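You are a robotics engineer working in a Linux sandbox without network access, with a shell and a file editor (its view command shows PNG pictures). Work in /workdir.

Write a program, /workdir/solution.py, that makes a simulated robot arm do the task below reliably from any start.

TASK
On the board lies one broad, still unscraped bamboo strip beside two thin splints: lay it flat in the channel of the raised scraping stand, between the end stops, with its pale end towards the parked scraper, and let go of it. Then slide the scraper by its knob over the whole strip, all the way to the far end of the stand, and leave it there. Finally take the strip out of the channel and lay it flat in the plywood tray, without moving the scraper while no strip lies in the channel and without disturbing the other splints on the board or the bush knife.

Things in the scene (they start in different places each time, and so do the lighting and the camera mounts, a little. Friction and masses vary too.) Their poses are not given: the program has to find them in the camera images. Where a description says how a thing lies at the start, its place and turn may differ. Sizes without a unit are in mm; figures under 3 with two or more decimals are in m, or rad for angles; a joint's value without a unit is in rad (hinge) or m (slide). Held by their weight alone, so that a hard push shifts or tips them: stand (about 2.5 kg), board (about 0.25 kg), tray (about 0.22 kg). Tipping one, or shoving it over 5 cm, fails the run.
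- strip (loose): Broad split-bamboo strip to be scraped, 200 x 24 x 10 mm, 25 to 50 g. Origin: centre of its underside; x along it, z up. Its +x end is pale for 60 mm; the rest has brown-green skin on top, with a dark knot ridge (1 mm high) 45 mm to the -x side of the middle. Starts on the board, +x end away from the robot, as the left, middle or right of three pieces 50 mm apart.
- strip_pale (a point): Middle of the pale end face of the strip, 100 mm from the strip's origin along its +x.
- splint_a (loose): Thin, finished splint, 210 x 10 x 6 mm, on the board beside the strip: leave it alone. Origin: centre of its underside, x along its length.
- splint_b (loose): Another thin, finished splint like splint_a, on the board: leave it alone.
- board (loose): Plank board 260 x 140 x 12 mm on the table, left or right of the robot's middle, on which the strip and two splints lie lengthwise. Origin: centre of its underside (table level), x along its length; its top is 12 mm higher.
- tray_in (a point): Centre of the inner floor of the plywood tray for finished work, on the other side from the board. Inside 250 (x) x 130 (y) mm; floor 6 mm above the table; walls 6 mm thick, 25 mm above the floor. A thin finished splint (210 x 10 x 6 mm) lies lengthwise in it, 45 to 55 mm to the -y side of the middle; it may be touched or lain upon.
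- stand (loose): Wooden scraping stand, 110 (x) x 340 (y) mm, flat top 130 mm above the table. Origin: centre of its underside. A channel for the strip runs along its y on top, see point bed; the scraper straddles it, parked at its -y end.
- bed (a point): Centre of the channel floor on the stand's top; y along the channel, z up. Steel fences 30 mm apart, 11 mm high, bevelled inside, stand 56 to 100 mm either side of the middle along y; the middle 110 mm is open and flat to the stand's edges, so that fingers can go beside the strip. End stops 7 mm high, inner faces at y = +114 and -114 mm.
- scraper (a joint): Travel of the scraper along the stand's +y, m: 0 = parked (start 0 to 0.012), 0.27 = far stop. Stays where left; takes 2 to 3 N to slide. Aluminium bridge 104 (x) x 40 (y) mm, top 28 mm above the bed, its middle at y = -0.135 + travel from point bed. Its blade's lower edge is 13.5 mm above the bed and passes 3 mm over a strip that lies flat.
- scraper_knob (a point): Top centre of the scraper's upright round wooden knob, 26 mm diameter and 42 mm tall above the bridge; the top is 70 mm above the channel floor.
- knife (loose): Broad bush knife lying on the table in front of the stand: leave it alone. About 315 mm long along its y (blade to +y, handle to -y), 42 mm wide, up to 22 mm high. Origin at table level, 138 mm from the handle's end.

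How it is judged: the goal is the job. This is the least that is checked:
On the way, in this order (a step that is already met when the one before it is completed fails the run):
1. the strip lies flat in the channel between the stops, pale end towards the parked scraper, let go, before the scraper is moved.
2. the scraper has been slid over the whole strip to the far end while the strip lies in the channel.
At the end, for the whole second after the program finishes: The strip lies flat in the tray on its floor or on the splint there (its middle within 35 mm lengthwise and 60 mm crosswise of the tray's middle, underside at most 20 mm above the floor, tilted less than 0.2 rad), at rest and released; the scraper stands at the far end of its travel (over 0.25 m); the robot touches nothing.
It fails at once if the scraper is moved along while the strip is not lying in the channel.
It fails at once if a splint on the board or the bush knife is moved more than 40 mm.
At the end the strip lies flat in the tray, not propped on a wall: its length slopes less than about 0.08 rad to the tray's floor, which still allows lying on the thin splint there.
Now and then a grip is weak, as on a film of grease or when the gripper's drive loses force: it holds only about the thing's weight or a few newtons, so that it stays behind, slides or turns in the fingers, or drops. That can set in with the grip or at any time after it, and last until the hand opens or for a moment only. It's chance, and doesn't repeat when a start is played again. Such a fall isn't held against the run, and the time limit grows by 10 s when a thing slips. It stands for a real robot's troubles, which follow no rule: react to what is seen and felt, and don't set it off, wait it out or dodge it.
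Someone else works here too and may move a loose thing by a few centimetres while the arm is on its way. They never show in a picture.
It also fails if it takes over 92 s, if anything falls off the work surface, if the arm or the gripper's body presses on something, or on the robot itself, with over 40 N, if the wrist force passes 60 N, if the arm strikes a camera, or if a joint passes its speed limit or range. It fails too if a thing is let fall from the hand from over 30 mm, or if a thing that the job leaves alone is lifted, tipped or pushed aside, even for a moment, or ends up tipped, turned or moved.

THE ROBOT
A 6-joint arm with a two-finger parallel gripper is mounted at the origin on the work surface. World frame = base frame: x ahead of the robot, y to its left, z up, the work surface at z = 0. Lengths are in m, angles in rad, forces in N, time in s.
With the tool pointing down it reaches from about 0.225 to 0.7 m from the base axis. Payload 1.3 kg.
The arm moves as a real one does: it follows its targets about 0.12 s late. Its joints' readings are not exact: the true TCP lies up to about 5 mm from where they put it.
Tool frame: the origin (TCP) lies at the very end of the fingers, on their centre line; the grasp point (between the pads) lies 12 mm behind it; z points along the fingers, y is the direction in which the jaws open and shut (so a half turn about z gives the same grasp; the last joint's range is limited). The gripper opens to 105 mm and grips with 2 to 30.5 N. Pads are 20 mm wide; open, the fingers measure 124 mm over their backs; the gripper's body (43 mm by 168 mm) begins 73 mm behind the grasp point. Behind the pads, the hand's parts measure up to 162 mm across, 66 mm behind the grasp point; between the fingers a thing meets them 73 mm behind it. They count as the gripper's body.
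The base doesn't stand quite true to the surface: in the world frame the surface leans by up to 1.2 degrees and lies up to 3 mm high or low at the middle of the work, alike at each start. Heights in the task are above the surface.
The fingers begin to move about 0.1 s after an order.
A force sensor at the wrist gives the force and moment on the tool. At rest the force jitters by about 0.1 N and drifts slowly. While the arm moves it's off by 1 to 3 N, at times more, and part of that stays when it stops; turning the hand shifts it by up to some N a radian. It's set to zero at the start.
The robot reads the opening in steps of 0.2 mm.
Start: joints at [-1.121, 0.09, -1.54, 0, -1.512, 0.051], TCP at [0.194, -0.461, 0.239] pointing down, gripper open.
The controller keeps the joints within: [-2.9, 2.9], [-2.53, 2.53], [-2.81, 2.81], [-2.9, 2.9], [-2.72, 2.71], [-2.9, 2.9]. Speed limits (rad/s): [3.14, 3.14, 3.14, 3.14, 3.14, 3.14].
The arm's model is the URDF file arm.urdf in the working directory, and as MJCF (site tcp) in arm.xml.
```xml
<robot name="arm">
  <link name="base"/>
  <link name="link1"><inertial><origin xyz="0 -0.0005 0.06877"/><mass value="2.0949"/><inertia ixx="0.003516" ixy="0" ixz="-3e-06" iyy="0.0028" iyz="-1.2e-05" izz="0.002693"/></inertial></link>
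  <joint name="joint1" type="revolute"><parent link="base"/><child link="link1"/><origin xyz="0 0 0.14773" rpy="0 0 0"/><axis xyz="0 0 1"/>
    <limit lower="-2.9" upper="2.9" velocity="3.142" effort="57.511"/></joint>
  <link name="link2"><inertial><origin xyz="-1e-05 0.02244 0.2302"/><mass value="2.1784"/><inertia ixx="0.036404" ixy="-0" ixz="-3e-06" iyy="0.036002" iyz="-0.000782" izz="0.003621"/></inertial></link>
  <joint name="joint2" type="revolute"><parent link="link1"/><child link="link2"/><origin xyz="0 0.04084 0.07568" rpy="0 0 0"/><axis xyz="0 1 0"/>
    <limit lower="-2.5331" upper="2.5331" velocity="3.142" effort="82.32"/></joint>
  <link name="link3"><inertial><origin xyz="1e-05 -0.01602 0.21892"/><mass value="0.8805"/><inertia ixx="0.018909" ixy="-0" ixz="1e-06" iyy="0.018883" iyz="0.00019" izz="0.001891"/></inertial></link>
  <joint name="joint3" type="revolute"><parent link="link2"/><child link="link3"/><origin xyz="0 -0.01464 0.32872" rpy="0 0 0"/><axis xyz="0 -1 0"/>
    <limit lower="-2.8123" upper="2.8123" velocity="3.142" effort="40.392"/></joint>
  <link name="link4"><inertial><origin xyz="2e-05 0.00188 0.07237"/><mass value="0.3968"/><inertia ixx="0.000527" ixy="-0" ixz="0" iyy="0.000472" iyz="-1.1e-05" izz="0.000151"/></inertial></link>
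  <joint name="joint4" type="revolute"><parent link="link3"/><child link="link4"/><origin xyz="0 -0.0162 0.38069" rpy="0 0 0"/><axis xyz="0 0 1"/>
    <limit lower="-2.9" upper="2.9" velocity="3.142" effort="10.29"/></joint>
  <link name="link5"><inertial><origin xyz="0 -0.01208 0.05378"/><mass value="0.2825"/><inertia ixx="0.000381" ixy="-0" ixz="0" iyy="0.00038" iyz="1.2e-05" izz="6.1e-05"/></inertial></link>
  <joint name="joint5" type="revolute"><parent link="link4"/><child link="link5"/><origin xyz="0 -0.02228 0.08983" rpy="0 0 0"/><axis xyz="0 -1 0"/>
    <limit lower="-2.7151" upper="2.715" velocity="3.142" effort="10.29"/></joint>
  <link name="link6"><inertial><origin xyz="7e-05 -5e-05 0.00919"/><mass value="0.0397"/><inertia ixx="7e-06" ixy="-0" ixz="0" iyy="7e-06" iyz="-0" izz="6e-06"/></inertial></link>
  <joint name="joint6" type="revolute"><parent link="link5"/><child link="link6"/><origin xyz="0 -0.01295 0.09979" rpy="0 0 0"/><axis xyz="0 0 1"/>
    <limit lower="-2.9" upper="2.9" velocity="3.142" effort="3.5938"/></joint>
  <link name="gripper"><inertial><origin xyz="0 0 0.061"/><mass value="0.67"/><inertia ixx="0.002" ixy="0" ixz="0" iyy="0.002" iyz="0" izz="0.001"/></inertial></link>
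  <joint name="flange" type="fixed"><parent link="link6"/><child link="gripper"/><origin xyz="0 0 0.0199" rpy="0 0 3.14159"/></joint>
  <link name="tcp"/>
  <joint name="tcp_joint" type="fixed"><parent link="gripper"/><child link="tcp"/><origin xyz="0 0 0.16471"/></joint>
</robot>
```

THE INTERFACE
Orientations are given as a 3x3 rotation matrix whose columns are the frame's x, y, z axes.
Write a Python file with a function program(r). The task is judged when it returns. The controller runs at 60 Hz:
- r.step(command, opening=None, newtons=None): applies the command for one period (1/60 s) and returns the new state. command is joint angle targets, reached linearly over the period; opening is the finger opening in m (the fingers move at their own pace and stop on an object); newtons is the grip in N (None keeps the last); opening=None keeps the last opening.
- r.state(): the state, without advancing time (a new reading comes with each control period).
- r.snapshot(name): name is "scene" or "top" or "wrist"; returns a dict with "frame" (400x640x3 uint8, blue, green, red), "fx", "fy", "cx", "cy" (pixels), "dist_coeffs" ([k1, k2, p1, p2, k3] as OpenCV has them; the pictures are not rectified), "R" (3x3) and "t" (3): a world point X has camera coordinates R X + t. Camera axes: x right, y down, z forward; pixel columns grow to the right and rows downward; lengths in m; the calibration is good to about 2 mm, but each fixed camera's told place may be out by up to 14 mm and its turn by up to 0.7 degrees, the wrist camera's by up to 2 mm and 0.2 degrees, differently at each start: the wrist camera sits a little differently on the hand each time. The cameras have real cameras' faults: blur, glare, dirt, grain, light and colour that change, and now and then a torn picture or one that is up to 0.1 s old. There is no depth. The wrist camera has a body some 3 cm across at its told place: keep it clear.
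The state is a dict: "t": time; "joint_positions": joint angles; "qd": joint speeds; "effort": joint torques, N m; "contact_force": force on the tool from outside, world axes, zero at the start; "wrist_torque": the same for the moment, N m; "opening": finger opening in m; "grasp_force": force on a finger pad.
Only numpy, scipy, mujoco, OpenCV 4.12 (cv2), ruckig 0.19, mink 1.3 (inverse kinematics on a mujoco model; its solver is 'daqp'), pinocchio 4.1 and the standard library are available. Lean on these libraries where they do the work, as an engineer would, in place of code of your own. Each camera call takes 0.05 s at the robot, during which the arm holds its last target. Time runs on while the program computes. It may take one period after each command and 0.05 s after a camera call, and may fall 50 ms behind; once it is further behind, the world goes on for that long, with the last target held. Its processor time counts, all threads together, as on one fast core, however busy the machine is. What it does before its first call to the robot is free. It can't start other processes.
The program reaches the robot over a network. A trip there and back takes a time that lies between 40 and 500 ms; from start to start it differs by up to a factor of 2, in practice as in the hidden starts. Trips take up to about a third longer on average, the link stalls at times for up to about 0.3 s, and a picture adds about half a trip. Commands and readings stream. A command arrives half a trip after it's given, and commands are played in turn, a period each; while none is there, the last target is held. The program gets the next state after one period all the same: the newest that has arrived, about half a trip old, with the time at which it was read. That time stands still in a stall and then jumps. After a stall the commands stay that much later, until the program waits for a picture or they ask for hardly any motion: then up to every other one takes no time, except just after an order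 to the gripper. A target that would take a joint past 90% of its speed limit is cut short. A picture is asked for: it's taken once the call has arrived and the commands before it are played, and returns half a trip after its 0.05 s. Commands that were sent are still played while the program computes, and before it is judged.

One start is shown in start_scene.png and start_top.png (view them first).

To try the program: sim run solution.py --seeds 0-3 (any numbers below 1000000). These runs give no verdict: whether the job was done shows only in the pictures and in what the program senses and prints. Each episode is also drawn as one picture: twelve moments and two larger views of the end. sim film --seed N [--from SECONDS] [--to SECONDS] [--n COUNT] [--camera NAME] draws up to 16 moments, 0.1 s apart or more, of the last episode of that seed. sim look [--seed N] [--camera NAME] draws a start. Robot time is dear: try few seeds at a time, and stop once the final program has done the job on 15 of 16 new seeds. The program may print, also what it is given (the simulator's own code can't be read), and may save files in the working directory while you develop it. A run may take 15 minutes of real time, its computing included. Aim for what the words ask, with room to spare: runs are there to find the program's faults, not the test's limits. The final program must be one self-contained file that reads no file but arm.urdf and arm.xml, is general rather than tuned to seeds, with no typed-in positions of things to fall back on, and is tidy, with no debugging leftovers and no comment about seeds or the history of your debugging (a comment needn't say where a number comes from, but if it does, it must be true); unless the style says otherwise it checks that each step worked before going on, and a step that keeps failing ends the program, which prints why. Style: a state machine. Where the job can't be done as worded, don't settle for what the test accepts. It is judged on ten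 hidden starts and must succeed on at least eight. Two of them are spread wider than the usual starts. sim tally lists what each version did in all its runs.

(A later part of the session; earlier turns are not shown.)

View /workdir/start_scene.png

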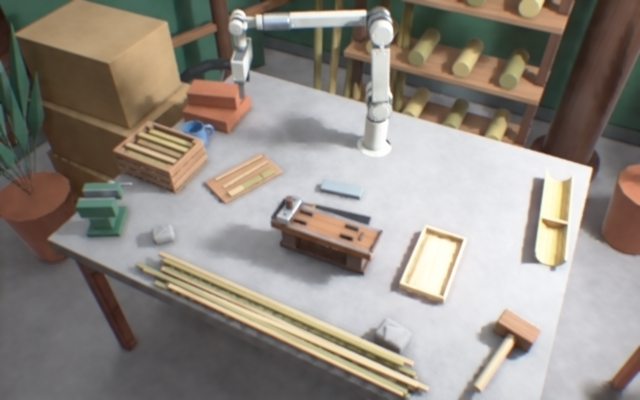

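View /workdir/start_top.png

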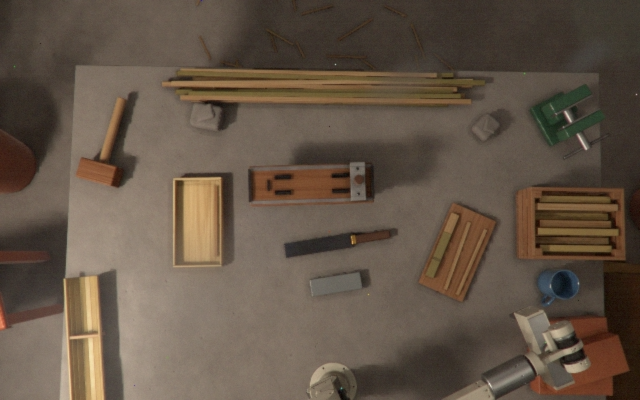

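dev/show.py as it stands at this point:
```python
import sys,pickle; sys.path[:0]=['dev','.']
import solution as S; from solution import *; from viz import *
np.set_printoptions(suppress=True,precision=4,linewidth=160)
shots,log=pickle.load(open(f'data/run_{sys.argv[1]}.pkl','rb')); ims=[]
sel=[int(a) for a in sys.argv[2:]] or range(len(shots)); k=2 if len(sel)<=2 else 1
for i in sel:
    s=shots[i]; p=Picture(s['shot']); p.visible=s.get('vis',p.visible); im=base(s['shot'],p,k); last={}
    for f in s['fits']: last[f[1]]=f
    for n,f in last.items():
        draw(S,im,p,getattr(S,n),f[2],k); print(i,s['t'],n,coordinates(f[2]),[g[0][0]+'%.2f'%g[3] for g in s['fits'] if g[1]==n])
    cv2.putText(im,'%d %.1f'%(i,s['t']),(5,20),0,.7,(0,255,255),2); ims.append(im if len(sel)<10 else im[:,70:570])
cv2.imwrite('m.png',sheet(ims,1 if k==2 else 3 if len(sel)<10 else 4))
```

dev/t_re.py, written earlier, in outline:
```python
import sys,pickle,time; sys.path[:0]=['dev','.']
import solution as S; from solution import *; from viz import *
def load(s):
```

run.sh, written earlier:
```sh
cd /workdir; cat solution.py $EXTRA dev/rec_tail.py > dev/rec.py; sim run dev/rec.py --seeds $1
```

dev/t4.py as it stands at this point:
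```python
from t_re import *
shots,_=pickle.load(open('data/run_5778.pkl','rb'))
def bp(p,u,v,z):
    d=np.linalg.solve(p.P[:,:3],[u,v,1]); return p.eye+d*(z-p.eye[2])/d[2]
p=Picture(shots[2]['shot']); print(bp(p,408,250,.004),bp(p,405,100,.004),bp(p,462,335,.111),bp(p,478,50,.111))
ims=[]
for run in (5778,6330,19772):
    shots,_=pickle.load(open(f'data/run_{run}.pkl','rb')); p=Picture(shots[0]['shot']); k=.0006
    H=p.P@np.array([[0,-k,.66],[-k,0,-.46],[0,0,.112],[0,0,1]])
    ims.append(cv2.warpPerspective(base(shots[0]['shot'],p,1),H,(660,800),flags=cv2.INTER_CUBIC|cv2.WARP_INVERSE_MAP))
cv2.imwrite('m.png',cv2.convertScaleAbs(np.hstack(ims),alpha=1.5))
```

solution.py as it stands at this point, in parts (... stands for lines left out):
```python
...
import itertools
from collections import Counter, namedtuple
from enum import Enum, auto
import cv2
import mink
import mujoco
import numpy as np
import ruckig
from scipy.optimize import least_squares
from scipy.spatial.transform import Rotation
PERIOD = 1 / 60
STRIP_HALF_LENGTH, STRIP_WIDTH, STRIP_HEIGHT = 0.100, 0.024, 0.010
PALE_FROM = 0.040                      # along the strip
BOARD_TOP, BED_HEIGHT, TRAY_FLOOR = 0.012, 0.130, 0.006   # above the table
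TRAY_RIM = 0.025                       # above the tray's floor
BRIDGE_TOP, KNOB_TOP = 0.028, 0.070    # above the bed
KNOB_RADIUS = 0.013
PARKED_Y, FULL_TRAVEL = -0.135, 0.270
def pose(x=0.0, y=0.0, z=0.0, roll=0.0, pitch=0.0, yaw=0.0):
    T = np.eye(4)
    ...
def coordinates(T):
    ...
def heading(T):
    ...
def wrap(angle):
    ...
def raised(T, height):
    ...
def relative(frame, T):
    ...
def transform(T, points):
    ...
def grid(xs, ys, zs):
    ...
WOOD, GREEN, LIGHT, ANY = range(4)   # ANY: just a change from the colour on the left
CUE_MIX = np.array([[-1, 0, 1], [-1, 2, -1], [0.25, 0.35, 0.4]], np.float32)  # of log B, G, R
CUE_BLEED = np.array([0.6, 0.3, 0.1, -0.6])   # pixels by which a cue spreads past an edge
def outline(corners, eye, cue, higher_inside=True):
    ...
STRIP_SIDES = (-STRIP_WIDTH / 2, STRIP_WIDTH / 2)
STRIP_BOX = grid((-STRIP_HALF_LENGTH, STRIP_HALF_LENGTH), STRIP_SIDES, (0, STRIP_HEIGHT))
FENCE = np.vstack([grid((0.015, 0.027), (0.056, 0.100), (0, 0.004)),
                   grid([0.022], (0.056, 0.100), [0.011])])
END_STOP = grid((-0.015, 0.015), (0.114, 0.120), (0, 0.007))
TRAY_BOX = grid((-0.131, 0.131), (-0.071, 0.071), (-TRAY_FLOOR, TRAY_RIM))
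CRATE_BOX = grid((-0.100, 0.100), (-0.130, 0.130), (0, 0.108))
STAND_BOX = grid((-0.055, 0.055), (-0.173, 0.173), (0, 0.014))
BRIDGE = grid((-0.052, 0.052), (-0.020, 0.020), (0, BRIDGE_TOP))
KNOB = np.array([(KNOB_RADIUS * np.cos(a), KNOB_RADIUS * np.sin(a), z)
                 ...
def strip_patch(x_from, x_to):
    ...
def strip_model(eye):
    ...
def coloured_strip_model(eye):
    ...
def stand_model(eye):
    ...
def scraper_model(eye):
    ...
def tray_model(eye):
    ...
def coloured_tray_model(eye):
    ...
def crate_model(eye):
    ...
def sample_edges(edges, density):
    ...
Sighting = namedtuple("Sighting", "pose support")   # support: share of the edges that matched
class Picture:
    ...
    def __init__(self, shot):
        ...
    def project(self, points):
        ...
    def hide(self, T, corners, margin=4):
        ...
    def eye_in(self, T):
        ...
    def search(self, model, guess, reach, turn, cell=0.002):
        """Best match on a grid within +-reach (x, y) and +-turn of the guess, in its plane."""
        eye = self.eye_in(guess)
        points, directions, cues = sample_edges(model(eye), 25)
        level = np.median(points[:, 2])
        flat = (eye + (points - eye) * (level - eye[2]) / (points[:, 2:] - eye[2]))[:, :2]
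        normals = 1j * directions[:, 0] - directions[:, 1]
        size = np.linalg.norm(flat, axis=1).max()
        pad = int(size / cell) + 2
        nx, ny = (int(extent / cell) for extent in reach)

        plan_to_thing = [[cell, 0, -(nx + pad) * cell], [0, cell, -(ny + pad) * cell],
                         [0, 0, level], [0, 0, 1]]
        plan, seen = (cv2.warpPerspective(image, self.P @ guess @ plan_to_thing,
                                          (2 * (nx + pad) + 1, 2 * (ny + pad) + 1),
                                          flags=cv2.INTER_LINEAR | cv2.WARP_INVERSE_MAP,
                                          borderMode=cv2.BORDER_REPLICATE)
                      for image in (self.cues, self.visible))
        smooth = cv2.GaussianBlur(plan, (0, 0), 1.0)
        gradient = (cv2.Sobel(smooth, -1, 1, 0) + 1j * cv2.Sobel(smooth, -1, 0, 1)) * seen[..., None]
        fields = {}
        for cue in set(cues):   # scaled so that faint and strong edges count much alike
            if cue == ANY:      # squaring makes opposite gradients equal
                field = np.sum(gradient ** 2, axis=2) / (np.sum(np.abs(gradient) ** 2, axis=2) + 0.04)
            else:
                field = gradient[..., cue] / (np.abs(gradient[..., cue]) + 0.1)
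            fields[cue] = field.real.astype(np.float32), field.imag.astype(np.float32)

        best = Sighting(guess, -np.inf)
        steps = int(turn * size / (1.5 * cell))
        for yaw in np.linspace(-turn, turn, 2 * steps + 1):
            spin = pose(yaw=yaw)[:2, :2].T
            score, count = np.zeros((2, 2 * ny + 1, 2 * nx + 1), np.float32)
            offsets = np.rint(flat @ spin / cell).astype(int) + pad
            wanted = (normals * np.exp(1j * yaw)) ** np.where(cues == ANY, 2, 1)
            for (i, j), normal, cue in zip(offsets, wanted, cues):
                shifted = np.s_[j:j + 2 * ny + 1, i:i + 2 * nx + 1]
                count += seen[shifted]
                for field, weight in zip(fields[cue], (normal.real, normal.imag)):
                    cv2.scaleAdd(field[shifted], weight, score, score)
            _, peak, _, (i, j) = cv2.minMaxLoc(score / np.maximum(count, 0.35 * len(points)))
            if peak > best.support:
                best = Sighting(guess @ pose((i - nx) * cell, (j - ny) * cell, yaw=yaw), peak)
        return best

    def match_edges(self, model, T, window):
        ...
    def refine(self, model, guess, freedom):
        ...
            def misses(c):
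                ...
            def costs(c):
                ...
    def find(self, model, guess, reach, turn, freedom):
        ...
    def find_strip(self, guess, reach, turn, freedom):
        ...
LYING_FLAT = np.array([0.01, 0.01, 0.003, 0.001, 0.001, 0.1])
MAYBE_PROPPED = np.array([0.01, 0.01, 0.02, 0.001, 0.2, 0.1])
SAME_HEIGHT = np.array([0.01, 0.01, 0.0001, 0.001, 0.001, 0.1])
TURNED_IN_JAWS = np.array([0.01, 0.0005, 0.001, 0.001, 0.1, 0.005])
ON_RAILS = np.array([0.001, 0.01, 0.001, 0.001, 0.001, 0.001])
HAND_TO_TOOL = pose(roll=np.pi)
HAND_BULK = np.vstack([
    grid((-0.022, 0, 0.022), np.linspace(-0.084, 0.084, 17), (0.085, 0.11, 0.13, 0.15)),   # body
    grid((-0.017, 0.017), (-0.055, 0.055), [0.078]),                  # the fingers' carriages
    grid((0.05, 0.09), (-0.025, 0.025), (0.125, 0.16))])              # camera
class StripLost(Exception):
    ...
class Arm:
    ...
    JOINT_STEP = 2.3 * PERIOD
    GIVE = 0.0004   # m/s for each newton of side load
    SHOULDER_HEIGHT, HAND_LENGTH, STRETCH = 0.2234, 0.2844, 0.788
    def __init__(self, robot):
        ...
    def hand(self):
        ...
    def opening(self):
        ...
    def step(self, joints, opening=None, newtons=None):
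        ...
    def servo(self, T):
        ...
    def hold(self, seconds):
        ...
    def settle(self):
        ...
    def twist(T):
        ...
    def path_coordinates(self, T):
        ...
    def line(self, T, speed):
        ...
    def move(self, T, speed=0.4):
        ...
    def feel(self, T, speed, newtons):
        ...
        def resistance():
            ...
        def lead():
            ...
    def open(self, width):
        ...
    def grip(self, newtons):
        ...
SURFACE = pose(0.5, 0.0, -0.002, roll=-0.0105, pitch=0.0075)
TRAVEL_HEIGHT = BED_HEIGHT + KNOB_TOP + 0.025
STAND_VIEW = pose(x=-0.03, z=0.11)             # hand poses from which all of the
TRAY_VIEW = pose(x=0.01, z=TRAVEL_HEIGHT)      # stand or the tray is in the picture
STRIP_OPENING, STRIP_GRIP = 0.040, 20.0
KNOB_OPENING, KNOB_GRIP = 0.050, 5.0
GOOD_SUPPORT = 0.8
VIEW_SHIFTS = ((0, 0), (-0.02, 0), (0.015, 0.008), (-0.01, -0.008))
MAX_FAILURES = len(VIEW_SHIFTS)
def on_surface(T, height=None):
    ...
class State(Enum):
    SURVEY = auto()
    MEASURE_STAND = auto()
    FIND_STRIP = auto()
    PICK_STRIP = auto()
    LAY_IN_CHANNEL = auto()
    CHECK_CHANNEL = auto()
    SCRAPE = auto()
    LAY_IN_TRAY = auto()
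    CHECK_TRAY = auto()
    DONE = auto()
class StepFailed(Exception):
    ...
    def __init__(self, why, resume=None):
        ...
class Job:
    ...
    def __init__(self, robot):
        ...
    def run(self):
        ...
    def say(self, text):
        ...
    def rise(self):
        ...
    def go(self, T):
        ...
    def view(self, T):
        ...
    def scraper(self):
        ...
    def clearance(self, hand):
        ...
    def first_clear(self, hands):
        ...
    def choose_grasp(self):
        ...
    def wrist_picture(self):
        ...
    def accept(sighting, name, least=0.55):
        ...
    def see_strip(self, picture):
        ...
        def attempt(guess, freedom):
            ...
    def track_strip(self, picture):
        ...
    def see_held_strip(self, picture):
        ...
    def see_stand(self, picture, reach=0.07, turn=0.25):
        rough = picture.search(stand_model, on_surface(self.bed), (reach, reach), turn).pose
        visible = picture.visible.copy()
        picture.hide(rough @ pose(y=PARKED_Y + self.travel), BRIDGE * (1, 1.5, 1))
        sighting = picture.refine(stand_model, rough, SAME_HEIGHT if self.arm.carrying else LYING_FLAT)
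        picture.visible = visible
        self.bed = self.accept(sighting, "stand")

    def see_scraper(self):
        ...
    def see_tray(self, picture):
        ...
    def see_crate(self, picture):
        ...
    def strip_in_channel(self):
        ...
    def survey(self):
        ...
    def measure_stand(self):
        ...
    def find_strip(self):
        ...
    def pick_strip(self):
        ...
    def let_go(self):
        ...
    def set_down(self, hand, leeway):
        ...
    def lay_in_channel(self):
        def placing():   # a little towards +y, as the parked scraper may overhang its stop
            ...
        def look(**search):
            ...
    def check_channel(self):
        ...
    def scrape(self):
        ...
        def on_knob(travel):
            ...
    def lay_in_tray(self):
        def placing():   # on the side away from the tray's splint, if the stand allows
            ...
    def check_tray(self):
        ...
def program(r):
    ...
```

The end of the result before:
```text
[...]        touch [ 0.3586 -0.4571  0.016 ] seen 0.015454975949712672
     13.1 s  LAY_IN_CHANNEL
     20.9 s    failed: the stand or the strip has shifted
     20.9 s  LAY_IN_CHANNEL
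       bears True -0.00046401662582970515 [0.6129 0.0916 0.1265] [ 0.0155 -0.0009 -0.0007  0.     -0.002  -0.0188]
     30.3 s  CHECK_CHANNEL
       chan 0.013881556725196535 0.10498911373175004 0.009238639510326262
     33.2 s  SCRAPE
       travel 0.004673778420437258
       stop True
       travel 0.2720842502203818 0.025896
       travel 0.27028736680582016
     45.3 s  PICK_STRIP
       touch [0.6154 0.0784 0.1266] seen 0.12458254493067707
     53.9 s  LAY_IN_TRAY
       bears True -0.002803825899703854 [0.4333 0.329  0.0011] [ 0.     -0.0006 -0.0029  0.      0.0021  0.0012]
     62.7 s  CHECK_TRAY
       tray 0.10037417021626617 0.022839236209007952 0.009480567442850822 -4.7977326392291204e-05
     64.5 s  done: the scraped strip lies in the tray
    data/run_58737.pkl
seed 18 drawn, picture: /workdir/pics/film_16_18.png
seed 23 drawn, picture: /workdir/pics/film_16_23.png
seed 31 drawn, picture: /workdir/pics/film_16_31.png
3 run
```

```bash
cd /workdir; python3 dev/show.py 8696 7 8 10; cp m.png m1.png; python3 dev/show.py 58737 6 7 8 5 10 11; python3 -c "
import cv2,numpy as np
cv2.imwrite('m.png',np.vstack([cv2.imread(f) for f in ('m1.png','m.png')]))"
```

View /workdir/m.png

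```text
7 18.65 strip_model [ 0.5882  0.1613  0.1628 -0.006  -0.0111 -1.6957] ['r0.93']
7 18.65 stand_model [ 0.6151  0.1392  0.1268 -0.0113  0.006  -0.1246] ['s0.45', 'r0.81']
8 19.6083 strip_model [ 0.6153  0.144   0.1437 -0.0073 -0.0115 -1.6969] ['r0.92']
8 19.6083 stand_model [ 0.6161  0.1452  0.1269 -0.0117  0.0061 -0.1265] ['s0.61', 'r0.97']
10 25.0917 strip_model [ 0.6186  0.1779  0.1629 -0.0051 -0.0108 -1.696 ] ['r0.94']
10 25.0917 stand_model [ 0.6161  0.1482  0.1268 -0.0113  0.0061 -0.1242] ['s0.51', 'r0.75']
6 16.5083 strip_model [ 0.6007  0.0529  0.2362 -0.01    0.0085  0.082 ] ['r0.99']
6 16.5083 stand_model [ 0.6151  0.0726  0.1263 -0.0107  0.0085  0.0969] ['s0.61', 'r0.85']
7 19.2083 strip_model [ 0.6124  0.1054  0.162  -0.0081 -0.0109 -1.4786] ['r0.96']
7 19.2083 stand_model [ 0.6129  0.0705  0.1263 -0.0096  0.0086  0.0977] ['s0.40', 'r0.91']
8 20.2 strip_model [ 0.6121  0.0749  0.144  -0.0089 -0.0104 -1.4723] ['r0.95']
8 20.2 stand_model [ 0.6126  0.0766  0.1263 -0.0096  0.0085  0.0985] ['s0.61', 'r0.71']
5 13.075 strip_model [ 0.372  -0.462   0.0419 -0.0121  0.0032 -0.3574] ['r0.96']
10 25.7417 strip_model [ 0.6122  0.1048  0.1626 -0.0072 -0.01   -1.4766] ['r0.91']
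10 25.7417 stand_model [ 0.613   0.0705  0.1264 -0.0096  0.0086  0.099 ] ['s0.40', 'r0.93']
11 26.8167 strip_model [ 0.612   0.0752  0.144  -0.0092 -0.01   -1.4704] ['r0.95']
11 26.8167 stand_model [ 0.6132  0.0709  0.1264 -0.0095  0.0085  0.0985] ['s0.61', 'r0.90']
```

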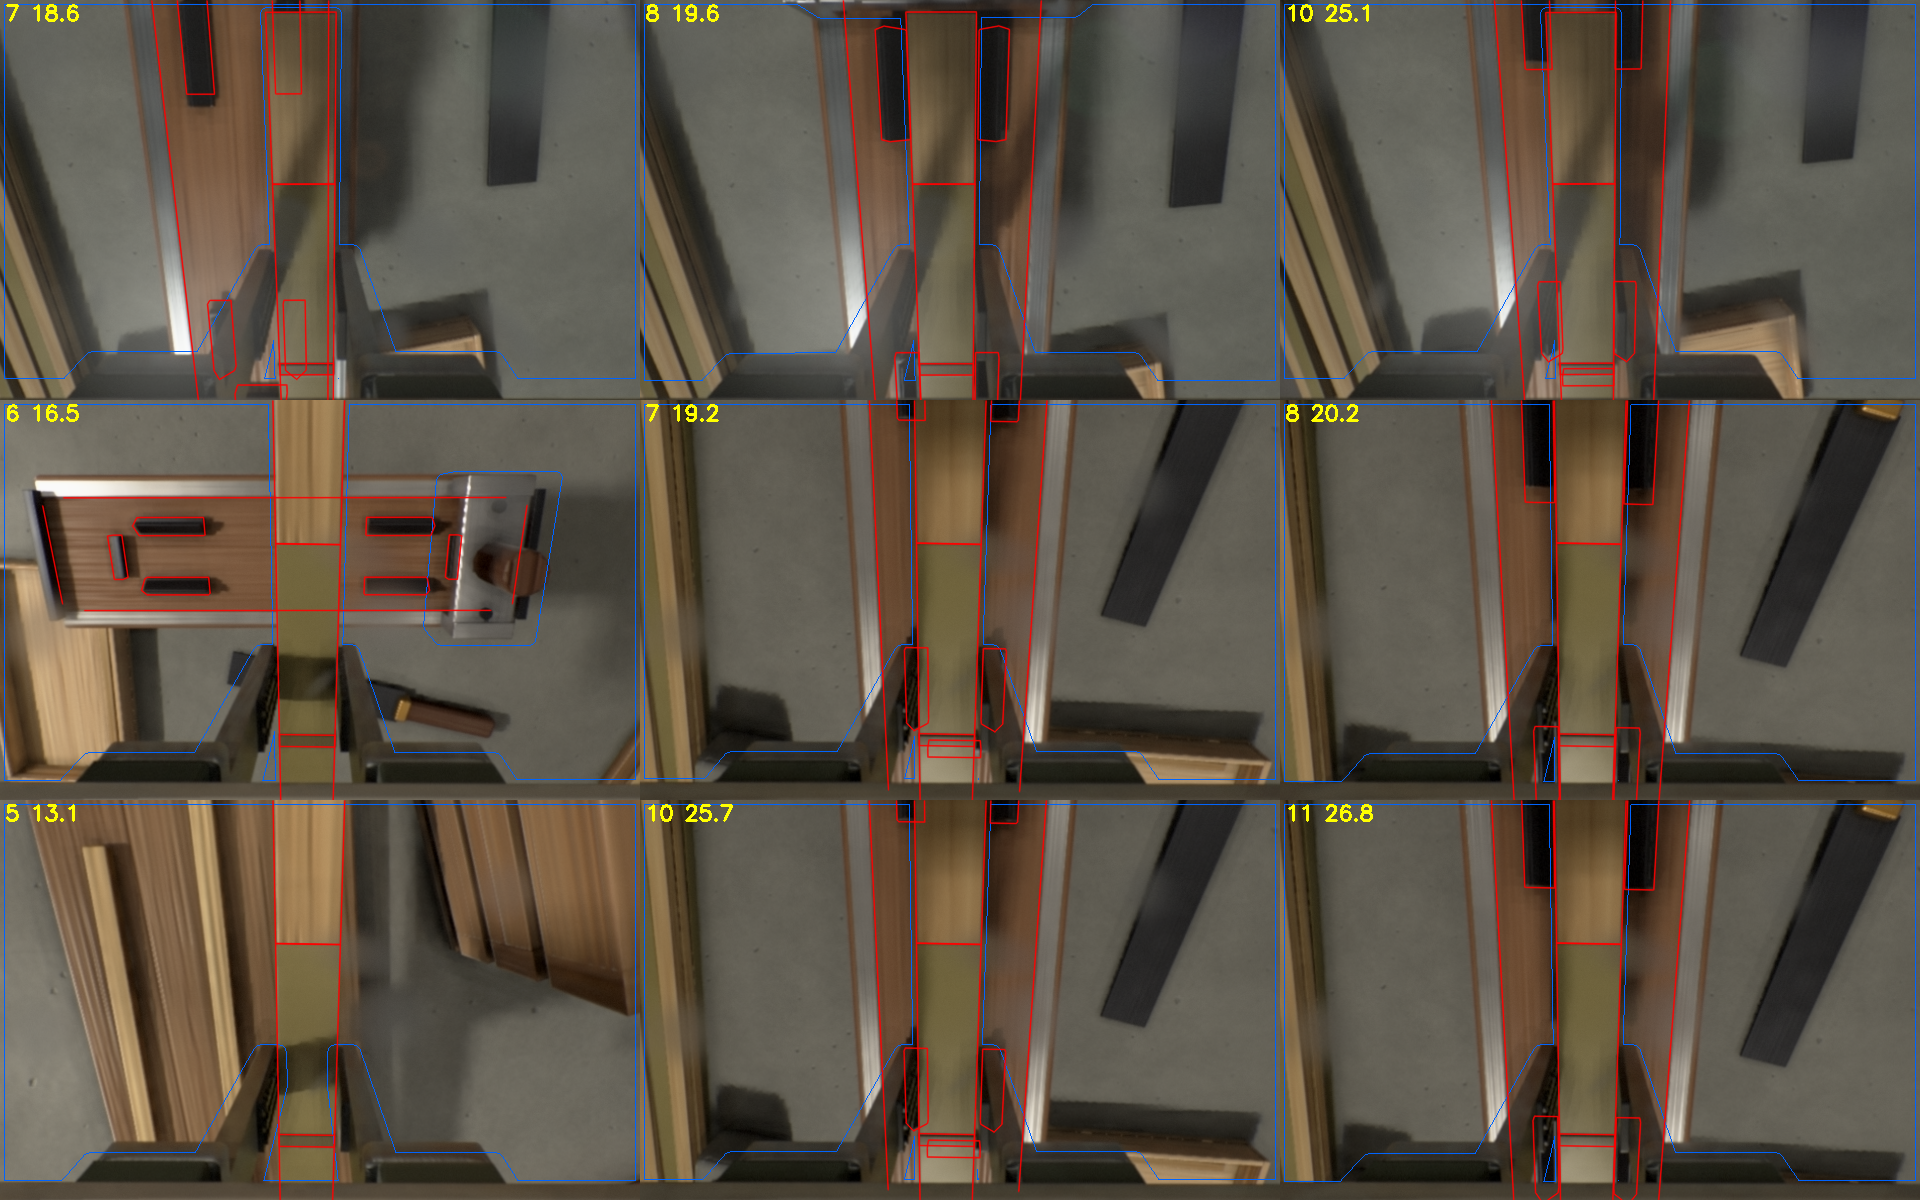

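```bash
cd /workdir; python3 - <<'E'
exec(open('dev/ed.py').read())
rep("sample_edges(model(eye), 25)","sample_edges(model(eye), 0.09 / cell)")
rep('''        sighting = picture.refine(stand_model, rough, SAME_HEIGHT if self.arm.carrying else LYING_FLAT)
        picture.visible = visible
        self.bed = self.accept(sighting, "stand")
''','''        freedom = SAME_HEIGHT if self.arm.carrying else LYING_FLAT
        unmoved, moved = (picture.refine(stand_model, T, freedom) for T in (on_surface(self.bed), rough))
        picture.visible = visible
        self.bed = self.accept(moved if moved.support > unmoved.support else unmoved, "stand")
''')
save()
E
cat > dev/t5.py <<'E'
from t_re import *
for run,idx,ref in ((8696,(7,8,10,11),11),(58737,(7,8,10,11),11),(5778,(7,8),8)):
    shots,_=pickle.load(open(f'data/run_{run}.pkl','rb'))
    g=[f for f in shots[ref]['fits'] if f[1]=='stand_model'][-1][2]
    for i in idx:
        out=[]
        for d in (pose(),pose(.0,.025),pose(.0,-.025),pose(.02,.012)):
            j,p=load(shots[i]); j.arm.carrying=True; j.in_hand=relative(j.arm.hand,[f for f in shots[i]['fits'] if f[1]=='strip_model'][-1][2]); j.see_held_strip(p)
            j.bed=g@d
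            try: j.see_stand(p,.04,0.); out.append((coordinates(relative(g,j.bed))[:2]*1000).round(1))
            except StepFailed: out.append('fail')
        print(run,i,*out)
E
python3 dev/t5.py
cat > dev/drop.py <<'E'


# development only: lets the strip fall once, at a time drawn from the start
import json
_step = Arm.step
_D = dict(n=0, grips=0, done=False, was=False)
def _dstep(self, joints, opening=None, newtons=None):
    if 'plan' not in _D:
        q = json.load(open('dev/plan.json')); _D['plan'] = q; print('PLAN', q)
    if self.carrying and not _D['was']: _D['grips'] += 1; _D['n'] = 0
    _D['was'] = self.carrying
    _D['n'] += 1
    g, t = _D['plan']
    if _D['grips'] == g and not _D['done']:
        if _D['n'] == int(t * 60): opening = 0.0265; print('DROP at', self.hand[:3, 3])
        if _D['n'] == int(t * 60) + 16: opening = 0.0; _D['done'] = True
    _step(self, joints, opening, newtons)
Arm.step = _dstep
E
for p in "4 1 2.6" "5 2 2.4" "6 1 4.6"; do set -- $p; echo "[$2,$3]" > dev/plan.json; EXTRA=dev/drop.py bash dev/run.sh $1 | grep -v -e travel -e crate -e stop\ ; done
```

```text
8696 7 [-0.2 -0.9] [-0.2 -6.1] [-0.2 -6.1] [-0.3 -0.9]
8696 8 [ 0.1 -0. ] [ 0.1 -0. ] [ 0.1 -0. ] [ 0.1 -0. ]
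8696 10 [-0.3 -1.1] [-0.3 -0.9] [-0.3 -1.1] [-0.3 -1.2]
8696 11 [ 0. -0.] [-0. -0.] [-0.   0.2] [ 0. -0.]
58737 7 [-0.3 -0.4] [-0.3  1.5] [-0.3  1.5] [-0.3 -0.4]
58737 8 [ 0.  -0.8] fail [-0. -0.] [ 0.  -0.2]
58737 10 [-0.3 -0.4] [-0.3 -0.4] [-0.3 -0.4] [-0.3 -0.4]
58737 11 [-0.  -0.2] [ 0.1 -1.1] [-0.  0.] fail
5778 7 [-0.3 -0. ] [-0.3 -1.6] [-0.3 -0. ] [-0.3 -1. ]
5778 8 [ 0. -0.] [-0. -0.] [-0. -0.] [-0. -0.]
seed 4: ran (82.3 s, 2.28 s of it while the program computed)
  peaks (forces smoothed over 0.04 s; joint_speed as a share of its limit): {'wrist_N': 25.6, 'joint_speed': 0.57}
  printed:
      0.0 s  SURVEY
      0.6 s  MEASURE_STAND
    PLAN [1, 2.6]
      3.2 s  PICK_STRIP
       touch [0.4209 0.321  0.0072] seen 0.005292868058724234
     12.0 s  LAY_IN_CHANNEL
    DROP at [0.5412 0.1395 0.2361]
     14.3 s    failed: the strip slipped out of the fingers
     14.3 s  FIND_STRIP
       find 0.7851123213768005 0.3700602054595947
     17.2 s  PICK_STRIP
       touch [ 0.4617  0.0437 -0.0017] seen -0.005276902744607702
     25.0 s    failed: the strip slipped out of the fingers
     25.0 s  FIND_STRIP
       find 0.79389488697052 0.36099594831466675
     28.8 s  PICK_STRIP
       touch [ 0.4613  0.0435 -0.0018] seen -0.0045562378690782585
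     37.3 s  LAY_IN_CHANNEL
       bears True 0.0012770375691419367 [0.6286 0.081  0.1285] [ 0.0274  0.0008 -0.0103 -0.0012  0.279   0.0002]
     46.5 s  CHECK_CHANNEL
       chan 0.012703913018357433 0.10422066172854678 0.008413221594299004
     49.5 s  SCRAPE
     61.2 s  PICK_STRIP
       touch [0.6285 0.0547 0.1268] seen 0.12292591402902096
     69.4 s  LAY_IN_TRAY
       bears True -0.002482209263972711 [ 0.5829 -0.2315  0.0072] [ 0.0002  0.001  -0.0041  0.0009  0.0144  0.0062]
     78.8 s  CHECK_TRAY
       tray 0.10025878911652232 0.022869736136405756 0.009228271252933077 -0.0006251774745445533
     80.9 s  done: the scraped strip lies in the tray
    data/run_59714.pkl
seed 4 drawn, picture: /workdir/pics/film_17_4.png
1 run
seed 5: ran (80.77 s, 2.02 s of it while the program computed)
  peaks (forces smoothed over 0.04 s; joint_speed as a share of its limit): {'wrist_N': 10.11, 'joint_speed': 0.48}
  printed:
      0.0 s  SURVEY
      0.6 s  MEASURE_STAND
    PLAN [2, 2.4]
      3.1 s  PICK_STRIP
       touch [ 0.4243 -0.2768  0.0135] seen 0.012006344016373145
     11.3 s    failed: the strip slipped out of the fingers
     11.3 s  FIND_STRIP
       find 0.7804974317550659 0.3145754337310791
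     15.0 s  PICK_STRIP
       touch [ 0.4233 -0.2759  0.0135] seen 0.011712411384746005
     23.5 s  LAY_IN_CHANNEL
    DROP at [ 0.5284 -0.179   0.2353]
     25.6 s    failed: the strip slipped out of the fingers
     25.6 s  FIND_STRIP
       find 0.6362208127975464 0.7586562633514404
     28.5 s  PICK_STRIP
       touch [ 0.6214 -0.0487  0.1279] seen 0.12607794816089204
     36.6 s  LAY_IN_CHANNEL
       bears True -0.0010881168432703148 [ 0.6639 -0.0755  0.129 ] [ 0.0003  0.0004 -0.0033  0.0001  0.0007 -0.0033]
     44.7 s  CHECK_CHANNEL
       chan 0.013101246188120759 0.10647704725208826 0.0077972994869044444
     47.6 s  SCRAPE
     60.1 s  PICK_STRIP
       touch [ 0.6655 -0.0744  0.1278] seen 0.1245113987041379
     68.4 s  LAY_IN_TRAY
       bears True -0.002937476990018756 [0.5533 0.405  0.0004] [ 0.0005  0.0002 -0.0041  0.      0.0013  0.002 ]
     77.5 s  CHECK_TRAY
       tray 0.10047133572875952 0.023821234717202835 0.00903833966746206 0.00020538335948586445
     79.4 s  done: the scraped strip lies in the tray
    data/run_4988.pkl
seed 5 drawn, picture: /workdir/pics/film_18_5.png
1 run
seed 6: ran (74.08 s, 1.5 s of it while the program computed)
  peaks (forces smoothed over 0.04 s; joint_speed as a share of its limit): {'wrist_N': 19.38, 'joint_speed': 0.65}
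  printed:
      0.0 s  SURVEY
      0.6 s  MEASURE_STAND
    PLAN [1, 4.6]
      3.2 s  PICK_STRIP
       touch [0.4622 0.2418 0.0078] seen 0.008392921976813744
     12.2 s  LAY_IN_CHANNEL
    DROP at [ 0.5763 -0.018   0.2314]
     16.8 s    failed: the strip slipped out of the fingers
     16.8 s  FIND_STRIP
       find 0.6620439291000366 0.7747952342033386
     20.5 s  PICK_STRIP
       touch [ 0.5545 -0.0186  0.1279] seen 0.12784018746854367
     29.4 s  LAY_IN_CHANNEL
       bears True -0.0017695197436027876 [ 0.592  -0.0298  0.128 ] [ 0.0005  0.0002 -0.0003  0.0002 -0.0152 -0.0017]
     38.5 s  CHECK_CHANNEL
       chan 0.012970291466224144 0.10484842209297911 0.00883186830704872
     41.3 s  SCRAPE
     53.4 s  PICK_STRIP
       touch [ 0.5918 -0.0296  0.1279] seen 0.12734151734904353
     61.8 s  LAY_IN_TRAY
       bears True 0.00011496779217338819 [ 0.3531 -0.3415  0.0101] [ 0.0002  0.0003 -0.0014  0.      0.0024  0.0057]
     70.8 s  CHECK_TRAY
       tray 0.10112284325350288 0.02252049974623191 0.010820595083675045 5.574516411632281e-05
     72.7 s  done: the scraped strip lies in the tray
    data/run_75395.pkl
seed 6 drawn, picture: /workdir/pics/film_19_6.png
1 run
```

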